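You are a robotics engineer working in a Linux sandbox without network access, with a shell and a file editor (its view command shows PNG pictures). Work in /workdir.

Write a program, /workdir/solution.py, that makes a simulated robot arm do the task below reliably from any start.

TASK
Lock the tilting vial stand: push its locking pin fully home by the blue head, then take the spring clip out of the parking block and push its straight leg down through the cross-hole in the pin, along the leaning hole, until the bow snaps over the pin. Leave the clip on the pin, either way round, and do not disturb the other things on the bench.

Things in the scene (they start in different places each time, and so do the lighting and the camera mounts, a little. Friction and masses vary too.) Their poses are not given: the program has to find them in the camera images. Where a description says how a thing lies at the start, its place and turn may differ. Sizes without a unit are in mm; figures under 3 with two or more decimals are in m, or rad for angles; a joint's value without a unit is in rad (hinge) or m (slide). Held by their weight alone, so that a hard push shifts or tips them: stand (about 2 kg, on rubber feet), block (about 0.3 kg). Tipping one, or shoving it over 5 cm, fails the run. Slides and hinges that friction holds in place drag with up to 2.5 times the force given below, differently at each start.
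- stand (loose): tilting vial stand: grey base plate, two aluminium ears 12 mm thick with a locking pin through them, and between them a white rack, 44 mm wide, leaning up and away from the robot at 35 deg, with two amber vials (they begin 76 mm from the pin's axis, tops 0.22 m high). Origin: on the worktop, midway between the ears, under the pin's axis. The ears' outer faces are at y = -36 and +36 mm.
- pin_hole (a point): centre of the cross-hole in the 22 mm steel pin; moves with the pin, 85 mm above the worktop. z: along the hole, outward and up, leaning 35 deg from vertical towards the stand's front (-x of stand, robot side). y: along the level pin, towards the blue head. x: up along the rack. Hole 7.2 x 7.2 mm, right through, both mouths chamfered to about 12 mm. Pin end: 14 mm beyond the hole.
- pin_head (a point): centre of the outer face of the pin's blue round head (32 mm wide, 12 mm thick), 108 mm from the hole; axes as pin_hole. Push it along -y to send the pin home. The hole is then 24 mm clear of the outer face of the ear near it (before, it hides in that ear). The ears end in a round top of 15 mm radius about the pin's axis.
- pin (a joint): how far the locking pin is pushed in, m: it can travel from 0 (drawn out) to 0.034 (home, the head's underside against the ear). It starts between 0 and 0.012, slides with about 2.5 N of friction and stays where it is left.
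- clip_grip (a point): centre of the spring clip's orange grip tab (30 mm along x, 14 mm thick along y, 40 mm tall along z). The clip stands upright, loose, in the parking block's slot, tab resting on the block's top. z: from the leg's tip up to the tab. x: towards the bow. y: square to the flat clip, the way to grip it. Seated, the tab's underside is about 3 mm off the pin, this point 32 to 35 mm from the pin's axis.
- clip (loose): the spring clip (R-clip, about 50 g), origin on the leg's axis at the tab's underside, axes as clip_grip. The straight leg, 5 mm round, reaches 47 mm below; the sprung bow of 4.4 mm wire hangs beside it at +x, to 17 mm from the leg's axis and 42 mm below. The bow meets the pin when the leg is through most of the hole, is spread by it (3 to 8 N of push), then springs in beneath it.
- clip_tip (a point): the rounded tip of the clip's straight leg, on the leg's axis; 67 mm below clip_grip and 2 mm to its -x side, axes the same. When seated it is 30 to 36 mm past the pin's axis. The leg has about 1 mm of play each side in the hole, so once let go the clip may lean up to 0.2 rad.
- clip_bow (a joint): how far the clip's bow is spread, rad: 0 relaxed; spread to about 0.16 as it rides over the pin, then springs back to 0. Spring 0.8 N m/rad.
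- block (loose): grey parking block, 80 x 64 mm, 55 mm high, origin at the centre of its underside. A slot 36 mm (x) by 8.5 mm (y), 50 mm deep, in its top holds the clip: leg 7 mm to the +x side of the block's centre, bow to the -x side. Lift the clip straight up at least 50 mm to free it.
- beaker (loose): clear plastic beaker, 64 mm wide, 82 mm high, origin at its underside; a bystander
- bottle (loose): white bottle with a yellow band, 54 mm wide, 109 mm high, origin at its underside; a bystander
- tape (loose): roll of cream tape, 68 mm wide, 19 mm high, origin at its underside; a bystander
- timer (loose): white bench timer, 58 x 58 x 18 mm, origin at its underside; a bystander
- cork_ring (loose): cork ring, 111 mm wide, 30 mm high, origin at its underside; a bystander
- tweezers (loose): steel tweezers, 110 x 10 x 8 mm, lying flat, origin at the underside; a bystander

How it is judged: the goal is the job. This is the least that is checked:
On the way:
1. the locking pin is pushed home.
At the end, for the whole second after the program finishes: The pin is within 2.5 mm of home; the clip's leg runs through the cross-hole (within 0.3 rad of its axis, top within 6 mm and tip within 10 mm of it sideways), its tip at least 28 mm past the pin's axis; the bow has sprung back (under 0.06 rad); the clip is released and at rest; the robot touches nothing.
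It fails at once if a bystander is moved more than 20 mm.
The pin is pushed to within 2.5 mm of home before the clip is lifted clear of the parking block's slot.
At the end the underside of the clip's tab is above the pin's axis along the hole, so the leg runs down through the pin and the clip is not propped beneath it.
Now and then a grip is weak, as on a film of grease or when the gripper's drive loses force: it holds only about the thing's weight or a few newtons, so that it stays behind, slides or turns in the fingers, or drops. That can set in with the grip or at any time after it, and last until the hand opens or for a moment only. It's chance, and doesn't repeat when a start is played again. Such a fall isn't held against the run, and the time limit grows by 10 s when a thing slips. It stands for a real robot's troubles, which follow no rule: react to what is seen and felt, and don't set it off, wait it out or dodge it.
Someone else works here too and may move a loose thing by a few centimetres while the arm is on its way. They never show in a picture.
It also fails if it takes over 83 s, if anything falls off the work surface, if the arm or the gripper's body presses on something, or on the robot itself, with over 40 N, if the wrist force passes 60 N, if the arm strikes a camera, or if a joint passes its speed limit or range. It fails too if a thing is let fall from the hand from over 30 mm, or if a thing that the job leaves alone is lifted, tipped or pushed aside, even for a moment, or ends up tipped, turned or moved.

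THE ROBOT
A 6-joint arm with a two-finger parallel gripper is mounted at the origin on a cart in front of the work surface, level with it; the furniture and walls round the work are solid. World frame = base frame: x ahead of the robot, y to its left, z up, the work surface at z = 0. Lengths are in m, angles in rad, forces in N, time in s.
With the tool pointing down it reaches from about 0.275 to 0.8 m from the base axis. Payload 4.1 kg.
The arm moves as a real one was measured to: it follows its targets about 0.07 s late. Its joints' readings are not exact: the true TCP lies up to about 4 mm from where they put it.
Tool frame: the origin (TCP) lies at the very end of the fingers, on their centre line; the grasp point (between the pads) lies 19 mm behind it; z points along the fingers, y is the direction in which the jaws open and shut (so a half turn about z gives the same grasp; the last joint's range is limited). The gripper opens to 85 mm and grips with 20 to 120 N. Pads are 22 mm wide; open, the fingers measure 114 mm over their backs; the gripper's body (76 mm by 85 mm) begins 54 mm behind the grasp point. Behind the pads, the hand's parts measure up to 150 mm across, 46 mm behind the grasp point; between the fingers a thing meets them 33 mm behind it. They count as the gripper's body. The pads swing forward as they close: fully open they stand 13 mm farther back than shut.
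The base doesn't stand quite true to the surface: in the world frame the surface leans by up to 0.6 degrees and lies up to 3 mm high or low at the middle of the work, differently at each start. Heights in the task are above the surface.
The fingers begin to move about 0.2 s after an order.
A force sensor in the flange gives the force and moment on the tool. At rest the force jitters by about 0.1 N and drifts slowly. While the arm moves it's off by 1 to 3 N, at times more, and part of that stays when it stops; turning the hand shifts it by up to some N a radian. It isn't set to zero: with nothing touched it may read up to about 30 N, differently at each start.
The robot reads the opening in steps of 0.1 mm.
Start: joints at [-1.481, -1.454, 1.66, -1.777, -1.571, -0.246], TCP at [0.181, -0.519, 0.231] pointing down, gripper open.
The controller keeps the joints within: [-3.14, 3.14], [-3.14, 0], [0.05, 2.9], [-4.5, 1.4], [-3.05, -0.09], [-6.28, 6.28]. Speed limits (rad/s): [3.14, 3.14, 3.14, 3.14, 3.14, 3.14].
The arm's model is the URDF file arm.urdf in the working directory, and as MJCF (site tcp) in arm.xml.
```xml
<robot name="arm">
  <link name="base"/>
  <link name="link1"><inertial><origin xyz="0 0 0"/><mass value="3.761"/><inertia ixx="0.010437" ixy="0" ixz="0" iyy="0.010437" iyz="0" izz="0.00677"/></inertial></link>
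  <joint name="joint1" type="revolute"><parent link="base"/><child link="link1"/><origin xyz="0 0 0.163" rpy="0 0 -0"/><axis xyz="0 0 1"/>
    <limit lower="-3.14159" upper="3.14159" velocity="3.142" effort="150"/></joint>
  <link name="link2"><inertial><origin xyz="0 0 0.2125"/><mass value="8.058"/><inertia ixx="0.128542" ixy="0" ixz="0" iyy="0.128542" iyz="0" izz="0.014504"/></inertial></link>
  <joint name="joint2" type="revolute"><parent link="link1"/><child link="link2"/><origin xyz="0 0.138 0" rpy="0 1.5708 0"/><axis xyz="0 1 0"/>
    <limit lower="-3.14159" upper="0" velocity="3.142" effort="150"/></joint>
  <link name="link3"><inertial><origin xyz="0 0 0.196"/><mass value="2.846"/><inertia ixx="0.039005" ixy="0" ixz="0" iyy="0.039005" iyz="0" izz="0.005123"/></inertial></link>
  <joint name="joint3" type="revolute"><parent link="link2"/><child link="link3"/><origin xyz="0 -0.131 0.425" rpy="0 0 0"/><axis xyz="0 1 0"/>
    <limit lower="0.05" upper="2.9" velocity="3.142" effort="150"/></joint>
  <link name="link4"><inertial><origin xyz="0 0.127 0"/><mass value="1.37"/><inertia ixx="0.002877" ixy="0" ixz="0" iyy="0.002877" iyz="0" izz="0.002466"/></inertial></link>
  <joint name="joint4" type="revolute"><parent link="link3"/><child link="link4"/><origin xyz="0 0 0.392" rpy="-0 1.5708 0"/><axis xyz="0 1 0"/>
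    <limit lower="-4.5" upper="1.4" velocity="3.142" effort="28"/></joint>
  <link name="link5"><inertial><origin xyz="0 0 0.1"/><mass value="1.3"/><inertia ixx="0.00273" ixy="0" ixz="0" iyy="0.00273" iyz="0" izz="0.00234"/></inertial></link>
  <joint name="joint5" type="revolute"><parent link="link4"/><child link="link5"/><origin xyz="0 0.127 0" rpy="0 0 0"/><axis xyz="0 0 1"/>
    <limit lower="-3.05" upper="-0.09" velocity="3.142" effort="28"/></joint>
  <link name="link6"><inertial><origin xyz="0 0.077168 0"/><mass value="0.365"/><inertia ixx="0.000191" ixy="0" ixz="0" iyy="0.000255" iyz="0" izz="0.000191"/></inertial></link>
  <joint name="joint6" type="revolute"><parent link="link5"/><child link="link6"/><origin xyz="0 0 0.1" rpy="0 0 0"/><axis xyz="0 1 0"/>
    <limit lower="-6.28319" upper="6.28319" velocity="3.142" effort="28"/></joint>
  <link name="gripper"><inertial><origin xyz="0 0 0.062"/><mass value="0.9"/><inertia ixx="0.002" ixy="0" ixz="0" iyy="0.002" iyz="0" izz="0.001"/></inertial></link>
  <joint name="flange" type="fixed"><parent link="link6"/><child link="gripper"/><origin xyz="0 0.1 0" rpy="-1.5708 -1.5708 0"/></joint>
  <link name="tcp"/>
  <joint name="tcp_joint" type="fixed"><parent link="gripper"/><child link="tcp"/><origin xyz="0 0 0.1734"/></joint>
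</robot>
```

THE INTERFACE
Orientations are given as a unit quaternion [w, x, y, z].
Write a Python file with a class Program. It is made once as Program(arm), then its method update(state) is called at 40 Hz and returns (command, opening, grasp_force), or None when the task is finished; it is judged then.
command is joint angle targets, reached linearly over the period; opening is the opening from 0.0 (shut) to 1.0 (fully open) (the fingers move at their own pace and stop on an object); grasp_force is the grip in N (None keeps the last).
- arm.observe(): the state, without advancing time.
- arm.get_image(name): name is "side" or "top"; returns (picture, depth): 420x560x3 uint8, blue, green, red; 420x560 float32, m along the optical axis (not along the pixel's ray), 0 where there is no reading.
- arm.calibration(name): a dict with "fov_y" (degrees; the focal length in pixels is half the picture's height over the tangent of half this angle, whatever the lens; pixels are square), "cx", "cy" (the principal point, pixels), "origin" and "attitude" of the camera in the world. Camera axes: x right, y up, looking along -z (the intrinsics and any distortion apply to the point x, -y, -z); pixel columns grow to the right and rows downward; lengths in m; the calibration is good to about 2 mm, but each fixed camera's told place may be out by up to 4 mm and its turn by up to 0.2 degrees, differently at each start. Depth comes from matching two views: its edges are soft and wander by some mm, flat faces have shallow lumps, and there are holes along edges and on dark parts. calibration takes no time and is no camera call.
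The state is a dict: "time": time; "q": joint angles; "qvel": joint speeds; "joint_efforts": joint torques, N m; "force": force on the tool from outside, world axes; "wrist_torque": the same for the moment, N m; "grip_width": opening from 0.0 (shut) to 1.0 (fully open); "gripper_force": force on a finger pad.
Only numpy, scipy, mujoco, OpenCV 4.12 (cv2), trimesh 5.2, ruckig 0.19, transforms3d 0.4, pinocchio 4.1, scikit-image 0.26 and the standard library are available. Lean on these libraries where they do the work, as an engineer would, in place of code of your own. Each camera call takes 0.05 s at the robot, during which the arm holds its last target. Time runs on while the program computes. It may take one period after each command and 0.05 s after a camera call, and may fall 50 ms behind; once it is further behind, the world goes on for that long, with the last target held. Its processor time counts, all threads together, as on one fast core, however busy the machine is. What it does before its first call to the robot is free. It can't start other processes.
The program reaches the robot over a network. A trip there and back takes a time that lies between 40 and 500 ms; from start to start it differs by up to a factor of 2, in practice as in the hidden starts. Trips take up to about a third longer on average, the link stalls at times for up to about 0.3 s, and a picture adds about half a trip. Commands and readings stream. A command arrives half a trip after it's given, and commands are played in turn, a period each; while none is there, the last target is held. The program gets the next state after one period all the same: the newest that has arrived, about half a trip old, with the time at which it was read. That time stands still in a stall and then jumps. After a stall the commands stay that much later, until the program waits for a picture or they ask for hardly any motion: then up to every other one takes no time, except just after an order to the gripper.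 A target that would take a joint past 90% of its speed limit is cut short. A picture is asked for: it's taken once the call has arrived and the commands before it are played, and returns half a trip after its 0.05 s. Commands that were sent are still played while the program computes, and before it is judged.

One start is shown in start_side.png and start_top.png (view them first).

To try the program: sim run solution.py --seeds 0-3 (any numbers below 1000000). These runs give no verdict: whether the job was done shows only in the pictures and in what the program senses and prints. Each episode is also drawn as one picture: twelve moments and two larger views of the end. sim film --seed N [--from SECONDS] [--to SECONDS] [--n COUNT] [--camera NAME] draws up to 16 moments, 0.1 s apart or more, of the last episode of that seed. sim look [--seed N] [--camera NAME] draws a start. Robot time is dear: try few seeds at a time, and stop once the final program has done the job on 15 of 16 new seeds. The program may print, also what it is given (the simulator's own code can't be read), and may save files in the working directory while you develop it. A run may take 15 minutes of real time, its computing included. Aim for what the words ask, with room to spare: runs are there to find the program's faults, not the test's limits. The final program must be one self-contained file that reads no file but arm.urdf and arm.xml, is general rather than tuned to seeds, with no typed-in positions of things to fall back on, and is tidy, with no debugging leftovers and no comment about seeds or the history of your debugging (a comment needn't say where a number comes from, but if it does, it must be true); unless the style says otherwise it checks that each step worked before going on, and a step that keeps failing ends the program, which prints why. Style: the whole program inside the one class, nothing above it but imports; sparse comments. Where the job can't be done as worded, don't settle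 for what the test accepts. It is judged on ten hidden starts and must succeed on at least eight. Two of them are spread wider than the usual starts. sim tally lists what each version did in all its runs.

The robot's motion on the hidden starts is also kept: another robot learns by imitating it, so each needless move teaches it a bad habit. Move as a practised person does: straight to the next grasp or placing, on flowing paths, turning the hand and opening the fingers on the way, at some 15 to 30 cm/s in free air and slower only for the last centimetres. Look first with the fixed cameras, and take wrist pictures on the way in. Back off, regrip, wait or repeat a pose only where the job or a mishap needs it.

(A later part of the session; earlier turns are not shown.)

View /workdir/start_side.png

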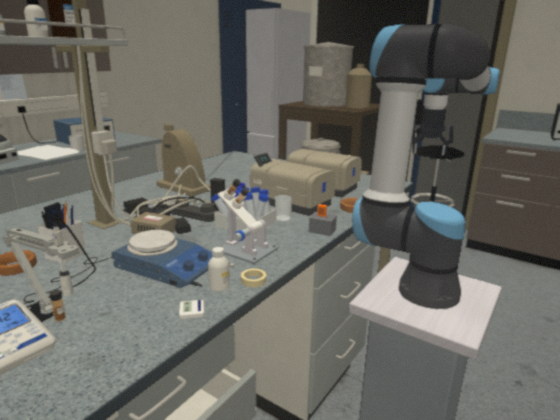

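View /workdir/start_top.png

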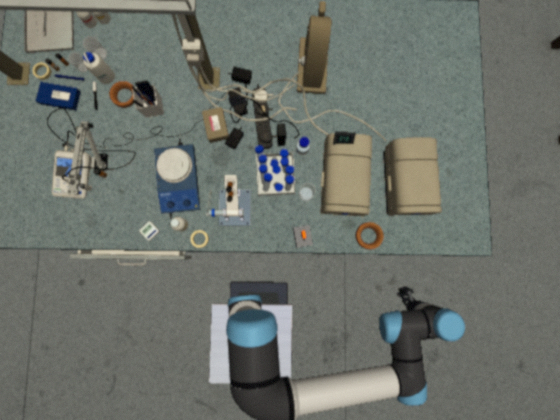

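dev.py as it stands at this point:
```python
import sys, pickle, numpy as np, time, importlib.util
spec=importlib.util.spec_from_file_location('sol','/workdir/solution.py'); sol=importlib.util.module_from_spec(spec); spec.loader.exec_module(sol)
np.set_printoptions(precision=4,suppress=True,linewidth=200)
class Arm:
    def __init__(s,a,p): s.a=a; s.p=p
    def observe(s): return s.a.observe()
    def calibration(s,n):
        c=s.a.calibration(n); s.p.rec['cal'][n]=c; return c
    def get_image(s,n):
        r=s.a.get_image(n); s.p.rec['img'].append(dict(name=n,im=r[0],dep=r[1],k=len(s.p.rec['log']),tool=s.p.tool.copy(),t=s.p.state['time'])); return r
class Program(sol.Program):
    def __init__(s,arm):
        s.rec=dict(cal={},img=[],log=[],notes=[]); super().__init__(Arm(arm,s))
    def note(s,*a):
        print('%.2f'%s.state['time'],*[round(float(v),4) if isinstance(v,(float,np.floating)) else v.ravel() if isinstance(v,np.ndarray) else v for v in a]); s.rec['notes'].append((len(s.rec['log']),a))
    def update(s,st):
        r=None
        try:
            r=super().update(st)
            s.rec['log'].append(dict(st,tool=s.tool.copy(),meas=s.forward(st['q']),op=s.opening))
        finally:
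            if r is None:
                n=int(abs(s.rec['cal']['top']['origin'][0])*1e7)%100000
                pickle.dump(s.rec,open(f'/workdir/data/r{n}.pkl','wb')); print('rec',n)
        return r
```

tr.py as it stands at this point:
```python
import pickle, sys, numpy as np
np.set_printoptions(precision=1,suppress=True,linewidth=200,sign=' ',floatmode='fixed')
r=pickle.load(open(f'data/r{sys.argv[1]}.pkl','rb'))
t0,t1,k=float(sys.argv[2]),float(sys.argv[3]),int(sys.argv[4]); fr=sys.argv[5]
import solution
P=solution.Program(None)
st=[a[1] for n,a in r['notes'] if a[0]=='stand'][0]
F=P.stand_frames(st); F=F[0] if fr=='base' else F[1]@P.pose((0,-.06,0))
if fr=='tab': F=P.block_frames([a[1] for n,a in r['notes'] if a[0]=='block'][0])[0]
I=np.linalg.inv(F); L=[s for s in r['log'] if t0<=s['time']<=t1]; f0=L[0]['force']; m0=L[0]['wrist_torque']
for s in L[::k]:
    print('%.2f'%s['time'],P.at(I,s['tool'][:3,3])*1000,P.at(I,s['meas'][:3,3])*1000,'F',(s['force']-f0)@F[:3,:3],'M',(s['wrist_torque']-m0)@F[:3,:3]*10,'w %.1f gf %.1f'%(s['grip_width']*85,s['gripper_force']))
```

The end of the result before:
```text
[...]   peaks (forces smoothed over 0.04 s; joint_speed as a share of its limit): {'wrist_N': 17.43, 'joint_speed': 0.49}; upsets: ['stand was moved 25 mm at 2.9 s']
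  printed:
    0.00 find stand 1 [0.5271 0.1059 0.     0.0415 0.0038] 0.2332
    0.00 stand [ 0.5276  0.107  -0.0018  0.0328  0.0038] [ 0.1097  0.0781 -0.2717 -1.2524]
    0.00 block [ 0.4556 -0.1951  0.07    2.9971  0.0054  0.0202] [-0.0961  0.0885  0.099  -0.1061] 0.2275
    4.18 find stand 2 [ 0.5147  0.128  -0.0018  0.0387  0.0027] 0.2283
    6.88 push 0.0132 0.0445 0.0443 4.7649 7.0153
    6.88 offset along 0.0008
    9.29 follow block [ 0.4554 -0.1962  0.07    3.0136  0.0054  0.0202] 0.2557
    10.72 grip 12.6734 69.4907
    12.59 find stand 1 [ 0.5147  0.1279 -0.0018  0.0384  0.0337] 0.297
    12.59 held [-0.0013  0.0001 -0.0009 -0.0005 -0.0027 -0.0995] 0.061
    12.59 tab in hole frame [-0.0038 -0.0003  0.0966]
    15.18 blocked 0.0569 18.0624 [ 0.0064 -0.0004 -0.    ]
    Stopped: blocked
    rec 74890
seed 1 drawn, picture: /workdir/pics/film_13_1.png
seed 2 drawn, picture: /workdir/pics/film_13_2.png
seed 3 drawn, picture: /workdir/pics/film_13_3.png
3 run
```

```bash
cd /workdir; cat > rp.py <<'E'
import dev, pickle, numpy as np, cv2
def load(n):
    r=pickle.load(open(f'data/r{n}.pkl','rb'))
    class A:
        def calibration(s,n): return r['cal'][n]
        def get_image(s,n):
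            while True:
                a=r['img'][s.i]; s.i+=1
                if a['name']==n: s.a=a; return a['im'],a['dep']
    arm=A(); arm.i=0; p=dev.Program(arm); p.state=r['log'][0]; p.tool=np.eye(4); note=p.note; p.note=lambda *a:None; p.survey(); 
    return r,arm,p
def goto(r,arm,p,k):
    arm.i=[i for i,a in enumerate(r['img']) if a['k']==k][0]
    cams=p.look('top','side'); p.state=r['log'][min(k,len(r['log'])-1)]; p.tool=arm.a['tool'].copy(); p.q=np.array(p.state['q'])
    for _ in range(2): p.send(p.tool[:3,3].copy())
    return cams
def overlay(p,cams,model,fr,c0,n=36,k=11):
    T=[]
    for cam in cams:
        corner=(p.project(cam,c0)-n//2).astype(int); size=np.array([n,n]); sub=p.SUB; p.SUB=k
        L=p.draw(cam,model,fr,corner,size); p.SUB=sub
        M=np.r_[0,model.material+1][L].astype(np.uint8)
        im=cv2.resize(cam.image[corner[1]:corner[1]+n,corner[0]:corner[0]+n],None,fx=k,fy=k,interpolation=cv2.INTER_LANCZOS4).clip(0,255).astype(np.uint8)
        o=im.copy(); o[cv2.morphologyEx(M,cv2.MORPH_GRADIENT,np.ones((2,2)))>0]=(0,255,0); T+=[im,o]
    return np.hstack(T)
E
cat > t5.py <<'E'
from rp import *
import sys
out=[]
for n in sys.argv[1:]:
    r,arm,p=load(n)
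    k=[k for k,a in r['notes'] if a[0] in('held','hover')][0]
    cams=goto(r,arm,p,k)
    p.stand[4]=.034; p.find_stand()
    p.grasp=np.eye(4); p.grasp[:3,:3]=np.diag([1,-1,-1]) if p.tool[0,0]<0 else np.diag([-1,1,-1]); p.grasp[2,3]=-.003
    fits=[]; f0=p.fit
    def fit(*a,**k):
        R=f0(*a,**k); fits.append((a,R)); return R
    p.fit=fit; p.find_held_clip()
    a,R=fits[0]; print(n,R[0],R[2]); fr=a[2](R[0]); out.append(overlay(p,cams,a[1],fr,fr[0][:3,3]))
cv2.imwrite('pics/v.png',np.vstack(out))
E
export OMP_NUM_THREADS=1 OPENBLAS_NUM_THREADS=1; python t5.py 97606 35118 37409 74890; python tr.py 74890 13 16 3 hole | cut -c1-120; python tr.py 35118 13 16.5 3 hole | cut -c1-120
```

View /workdir/pics/v.png

```text
97606 [-0.0037 -0.0004  0.0007 -0.0006 -0.0053  0.    ] 0.0589256118840954
35118 [-0.0005 -0.001  -0.0003 -0.0028 -0.0023  0.    ] 0.05854297515739143
37409 [ 0.0001 -0.0053  0.0057 -0.0024 -0.0068  0.    ] 0.07460219288267966
74890 [-0.0011  0.0009 -0.0016 -0.0006 -0.0015 -0.0918] 0.0617851159168159
13.18 [-11.7  21.9  96.7] [-11.8  21.9  96.8] F [ 0.0  0.0  0.0] M [ 0.0  0.0  0.0] w 12.7 gf 68.9
13.26 [-11.3  22.0  95.2] [-11.8  21.9  96.8] F [-0.3 -0.0 -0.2] M [-0.1 -0.0 -0.1] w 12.7 gf 68.9
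13.33 [-10.4  22.1  91.1] [-11.8  21.9  96.7] F [-0.4  0.1  0.3] M [-0.0 -0.1  0.1] w 12.7 gf 68.9
13.40 [-9.6 22.2 86.3] [-11.5  22.0  96.0] F [ 0.4 -0.0  0.7] M [ 0.1 -0.3  0.0] w 12.7 gf 68.9
13.48 [-9.3 22.3 82.9] [-9.8 22.0 92.8] F [ 2.5  0.4 -0.2] M [-0.1 -1.2  0.1] w 12.7 gf 68.9
13.56 [-9.3 22.3 81.4] [-9.6 22.2 87.9] F [-2.0  0.2 -1.4] M [-0.0  2.5 -0.0] w 12.7 gf 68.9
13.63 [-9.3 22.3 80.9] [-10.2  22.3  83.6] F [ 0.2  0.5 -1.2] M [-0.0  2.0  0.2] w 12.7 gf 68.9
13.70 [-9.3 22.3 79.8] [-9.8 22.3 81.7] F [ 1.0  0.5 -0.4] M [-0.1  1.2 -0.0] w 12.7 gf 68.9
13.78 [-9.3 22.3 78.8] [-9.5 22.3 81.0] F [ 0.5 -0.1  1.0] M [ 0.0  1.3 -0.0] w 12.7 gf 68.9
13.86 [-9.3 22.3 77.7] [-9.4 22.3 80.1] F [ 0.4 -0.0 -0.1] M [ 0.0  1.4  0.1] w 12.7 gf 68.9
13.93 [-9.3 22.3 76.7] [-9.4 22.3 79.2] F [ 0.6  0.8 -0.1] M [ 0.0  1.4  0.1] w 12.7 gf 68.9
14.01 [-9.3 22.3 75.6] [-9.3 22.3 78.0] F [ 0.7  0.7  0.1] M [-0.1  1.3  0.1] w 12.7 gf 68.9
14.08 [-9.3 22.3 74.6] [-9.4 22.3 77.0] F [-0.1  1.3  0.3] M [ 0.0  1.3  0.1] w 12.7 gf 68.9
14.16 [-9.3 22.3 73.5] [-9.3 22.3 76.0] F [-0.0  1.3  2.1] M [ 0.1  1.1  0.2] w 12.7 gf 69.0
14.23 [-9.3 22.3 72.5] [-9.2 22.3 75.0] F [-1.3  0.6  9.8] M [ 0.1  3.4  0.1] w 12.7 gf 70.1
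14.31 [-8.8 22.3 71.4] [-8.5 22.3 74.3] F [ 5.7  0.8  3.9] M [  0.3 -17.9  -0.0] w 12.7 gf 69.4
14.38 [-8.3 22.3 70.4] [-8.1 22.2 73.5] F [ 6.1  0.4  7.3] M [  0.1 -19.7  -0.0] w 12.7 gf 69.7
14.45 [-7.8 22.3 69.3] [-7.6 22.2 72.6] F [ 6.1  0.3  9.5] M [  0.2 -22.0  -0.1] w 12.7 gf 70.0
14.53 [-7.1 22.2 68.3] [-6.7 22.2 71.6] F [  6.5   1.0  14.2] M [  0.5 -24.1  -0.1] w 12.7 gf 70.6
14.61 [-6.3 22.2 67.2] [-6.1 22.1 70.6] F [ 8.6  0.7  6.1] M [  0.4 -30.7  -0.1] w 12.7 gf 69.8
14.68 [-5.7 22.2 66.2] [-5.6 22.1 69.4] F [ 9.8  0.9  1.1] M [  0.2 -33.4  -0.0] w 12.7 gf 69.1
14.75 [-5.0 22.1 64.2] [-5.0 22.1 68.5] F [ 9.0  1.4  3.4] M [  0.3 -30.4   0.0] w 12.7 gf 69.2
14.82 [-4.5 22.1 61.9] [-4.5 22.1 67.3] F [ 8.1  0.1  2.7] M [  0.1 -25.9  -0.2] w 12.7 gf 69.1
14.91 [-4.0 22.1 59.7] [-4.0 22.0 65.5] F [ 6.4  0.2  2.1] M [  0.2 -21.2  -0.0] w 12.7 gf 69.1
14.97 [-3.6 22.1 57.4] [-3.6 22.0 63.4] F [ 5.7  0.8  2.1] M [  0.1 -18.7   0.1] w 12.7 gf 69.1
15.06 [-3.3 22.1 55.2] [-3.2 22.0 60.9] F [ 3.9 -0.6  5.1] M [ -0.0 -13.9  -0.1] w 12.7 gf 69.3
15.13 [-3.0 22.0 54.2] [-2.8 22.0 58.7] F [  1.8   0.2  15.9] M [-0.1 -7.5 -0.1] w 12.7 gf 70.9
13.15 [-2.1  0.1 90.0] [-2.2  0.1 90.1] F [ 0.0  0.0  0.0] M [ 0.0  0.0  0.0] w 12.8 gf 69.1
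13.22 [-1.5 -0.2 88.6] [-2.2  0.1 90.1] F [-0.0  0.0 -0.1] M [-0.0 -0.0  0.1] w 12.8 gf 69.1
13.30 [-0.2 -0.9 84.8] [-2.2  0.1 90.0] F [ 0.2  0.4  0.2] M [ 0.1  0.2  0.1] w 12.8 gf 69.1
13.38 [ 1.0 -1.5 80.1] [-1.7 -0.1 88.9] F [ 0.5  0.4  0.4] M [ 0.0  0.2  0.1] w 12.8 gf 69.1
13.45 [ 1.5 -1.7 76.7] [-0.4 -0.7 85.7] F [ 0.7 -0.2  0.9] M [-0.1 -0.0  0.3] w 12.8 gf 69.1
13.53 [ 1.5 -1.7 75.3] [ 0.8 -1.4 81.2] F [ 0.4 -0.1 -1.4] M [-0.1 -0.1  0.1] w 12.8 gf 69.1
13.60 [ 1.5 -1.7 74.3] [ 1.3 -1.7 77.4] F [ 0.2 -0.7 -1.0] M [-0.3  0.0  0.1] w 12.8 gf 69.1
13.68 [ 1.5 -1.7 73.3] [ 1.3 -1.7 75.5] F [ 0.6 -0.2 -0.7] M [-0.1  0.1  0.1] w 12.8 gf 69.1
13.75 [ 1.5 -1.7 72.2] [ 1.4 -1.7 74.5] F [ 0.7  0.4 -0.7] M [-0.1  0.1  0.1] w 12.8 gf 69.1
13.82 [ 1.5 -1.7 71.2] [ 1.4 -1.7 73.5] F [ 0.4  0.3 -1.8] M [ 0.1  0.2  0.1] w 12.8 gf 69.1
13.90 [ 1.5 -1.8 70.1] [ 1.5 -1.7 72.4] F [ 0.0  0.7 -1.0] M [-0.1  0.2  0.2] w 12.8 gf 69.1
13.97 [ 1.5 -1.8 69.1] [ 1.4 -1.7 71.4] F [ 0.5  0.5 -0.6] M [-0.1  0.2  0.1] w 12.8 gf 69.1
14.05 [ 1.5 -1.8 68.0] [ 1.4 -1.7 70.3] F [ 0.7  0.0 -0.2] M [-0.1  0.1  0.2] w 12.8 gf 69.1
14.12 [ 1.5 -1.8 67.0] [ 1.4 -1.7 69.3] F [ 0.6  0.4 -0.4] M [-0.2  0.1  0.2] w 12.8 gf 69.1
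14.20 [ 1.5 -1.8 65.9] [ 1.5 -1.8 68.2] F [ 1.3  0.3 -0.4] M [-0.1 -0.0  0.2] w 12.8 gf 69.1
14.28 [ 1.5 -1.8 64.9] [ 1.5 -1.7 67.2] F [ 0.6  0.4  0.1] M [-0.1  0.1  0.1] w 12.8 gf 69.1
14.35 [ 1.5 -1.8 63.8] [ 1.5 -1.7 66.1] F [ 0.3 -0.0  0.1] M [-0.1  0.0  0.1] w 12.8 gf 69.1
14.43 [ 1.5 -1.8 62.8] [ 1.4 -1.8 65.1] F [ 0.1  0.2 -0.6] M [-0.1  0.1  0.1] w 12.8 gf 69.1
14.50 [ 1.5 -1.8 61.7] [ 1.5 -1.7 64.0] F [-0.6  0.9 -0.7] M [-0.1  0.1  0.0] w 12.8 gf 69.1
14.57 [ 1.5 -1.8 60.5] [ 1.4 -1.7 63.0] F [ 0.2  0.8 -0.6] M [ 0.0  0.1  0.2] w 12.8 gf 69.1
14.65 [ 1.5 -1.8 58.3] [ 1.5 -1.8 61.9] F [ 0.5  0.3 -0.3] M [ 0.1  0.1  0.2] w 12.8 gf 69.1
14.72 [ 1.5 -1.8 56.0] [ 1.4 -1.7 60.7] F [ 0.7  0.1 -0.1] M [-0.1 -0.0  0.1] w 12.8 gf 69.1
14.80 [ 1.5 -1.8 53.8] [ 1.5 -1.8 58.7] F [ 0.7 -0.1 -0.5] M [-0.1  0.0 -0.0] w 12.8 gf 69.1
14.88 [ 1.5 -1.8 51.5] [ 1.5 -1.8 56.5] F [ 0.7  0.4 -0.3] M [ 0.0  0.1  0.2] w 12.8 gf 69.1
14.95 [ 1.4 -1.8 49.3] [ 1.4 -1.8 54.2] F [-1.3  0.2  1.0] M [-0.0  3.7  0.2] w 12.8 gf 69.1
15.03 [ 1.3 -1.8 47.0] [ 1.3 -1.8 51.9] F [-1.4 -1.2  1.4] M [-0.1  5.9 -0.0] w 12.8 gf 69.2
15.10 [ 1.2 -1.8 44.8] [ 1.2 -1.8 49.7] F [-2.1 -1.5  1.8] M [-0.3  7.7 -0.2] w 12.8 gf 69.2
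15.18 [ 1.0 -1.8 42.5] [ 1.0 -1.8 47.6] F [-2.3 -0.5  0.8] M [-0.3  8.4  0.1] w 12.8 gf 69.2
15.25 [ 0.9 -1.8 40.3] [ 0.9 -1.8 45.4] F [-2.2  0.1 -0.3] M [-0.1  7.1  0.1] w 12.8 gf 69.2
15.32 [ 0.8 -1.8 38.0] [ 0.8 -1.8 43.2] F [-1.6 -0.2 -0.0] M [-0.2  5.3  0.0] w 12.8 gf 69.2
15.40 [ 0.7 -1.8 35.8] [ 0.7 -1.8 40.9] F [-0.2 -0.0 -0.2] M [-0.1  3.5  0.2] w 12.8 gf 69.2
15.47 [ 0.7 -1.8 33.9] [ 0.6 -1.8 38.7] F [ 0.1 -0.7 -0.1] M [-0.1  1.9  0.0] w 12.8 gf 69.2
15.55 [ 0.7 -1.8 32.9] [ 0.6 -1.7 36.4] F [-0.3  0.2 -1.0] M [-0.1  0.8  0.1] w 12.8 gf 69.2
15.62 [ 0.7 -1.8 31.8] [ 0.5 -1.8 34.4] F [-0.5 -0.1 -1.0] M [-0.0 -0.4 -0.0] w 12.8 gf 69.2
15.70 [ 0.7 -1.8 30.8] [ 0.6 -1.8 33.2] F [-0.3 -0.4 -0.3] M [-0.1 -0.8  0.1] w 12.8 gf 69.2
15.78 [ 0.7 -1.8 29.7] [ 0.6 -1.8 32.2] F [-0.3  0.5 -0.9] M [-0.0 -0.3  0.1] w 12.8 gf 69.2
15.85 [ 0.7 -1.8 28.7] [ 0.6 -1.8 31.1] F [-0.2  0.4 -0.0] M [-0.0 -0.2  0.2] w 12.8 gf 69.2
15.93 [ 0.7 -1.8 27.6] [ 0.6 -1.8 30.1] F [-0.3  0.8 -0.2] M [-0.2 -0.2  0.2] w 12.8 gf 69.2
16.00 [ 0.7 -1.8 26.9] [ 0.6 -1.8 29.0] F [-0.2 -0.4  0.2] M [-0.2 -0.1  0.0] w 12.8 gf 69.2
16.07 [ 0.7 -1.8 26.8] [ 0.6 -1.8 28.0] F [-0.4 -0.5  0.3] M [-0.2 -0.2  0.0] w 12.8 gf 69.2
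```

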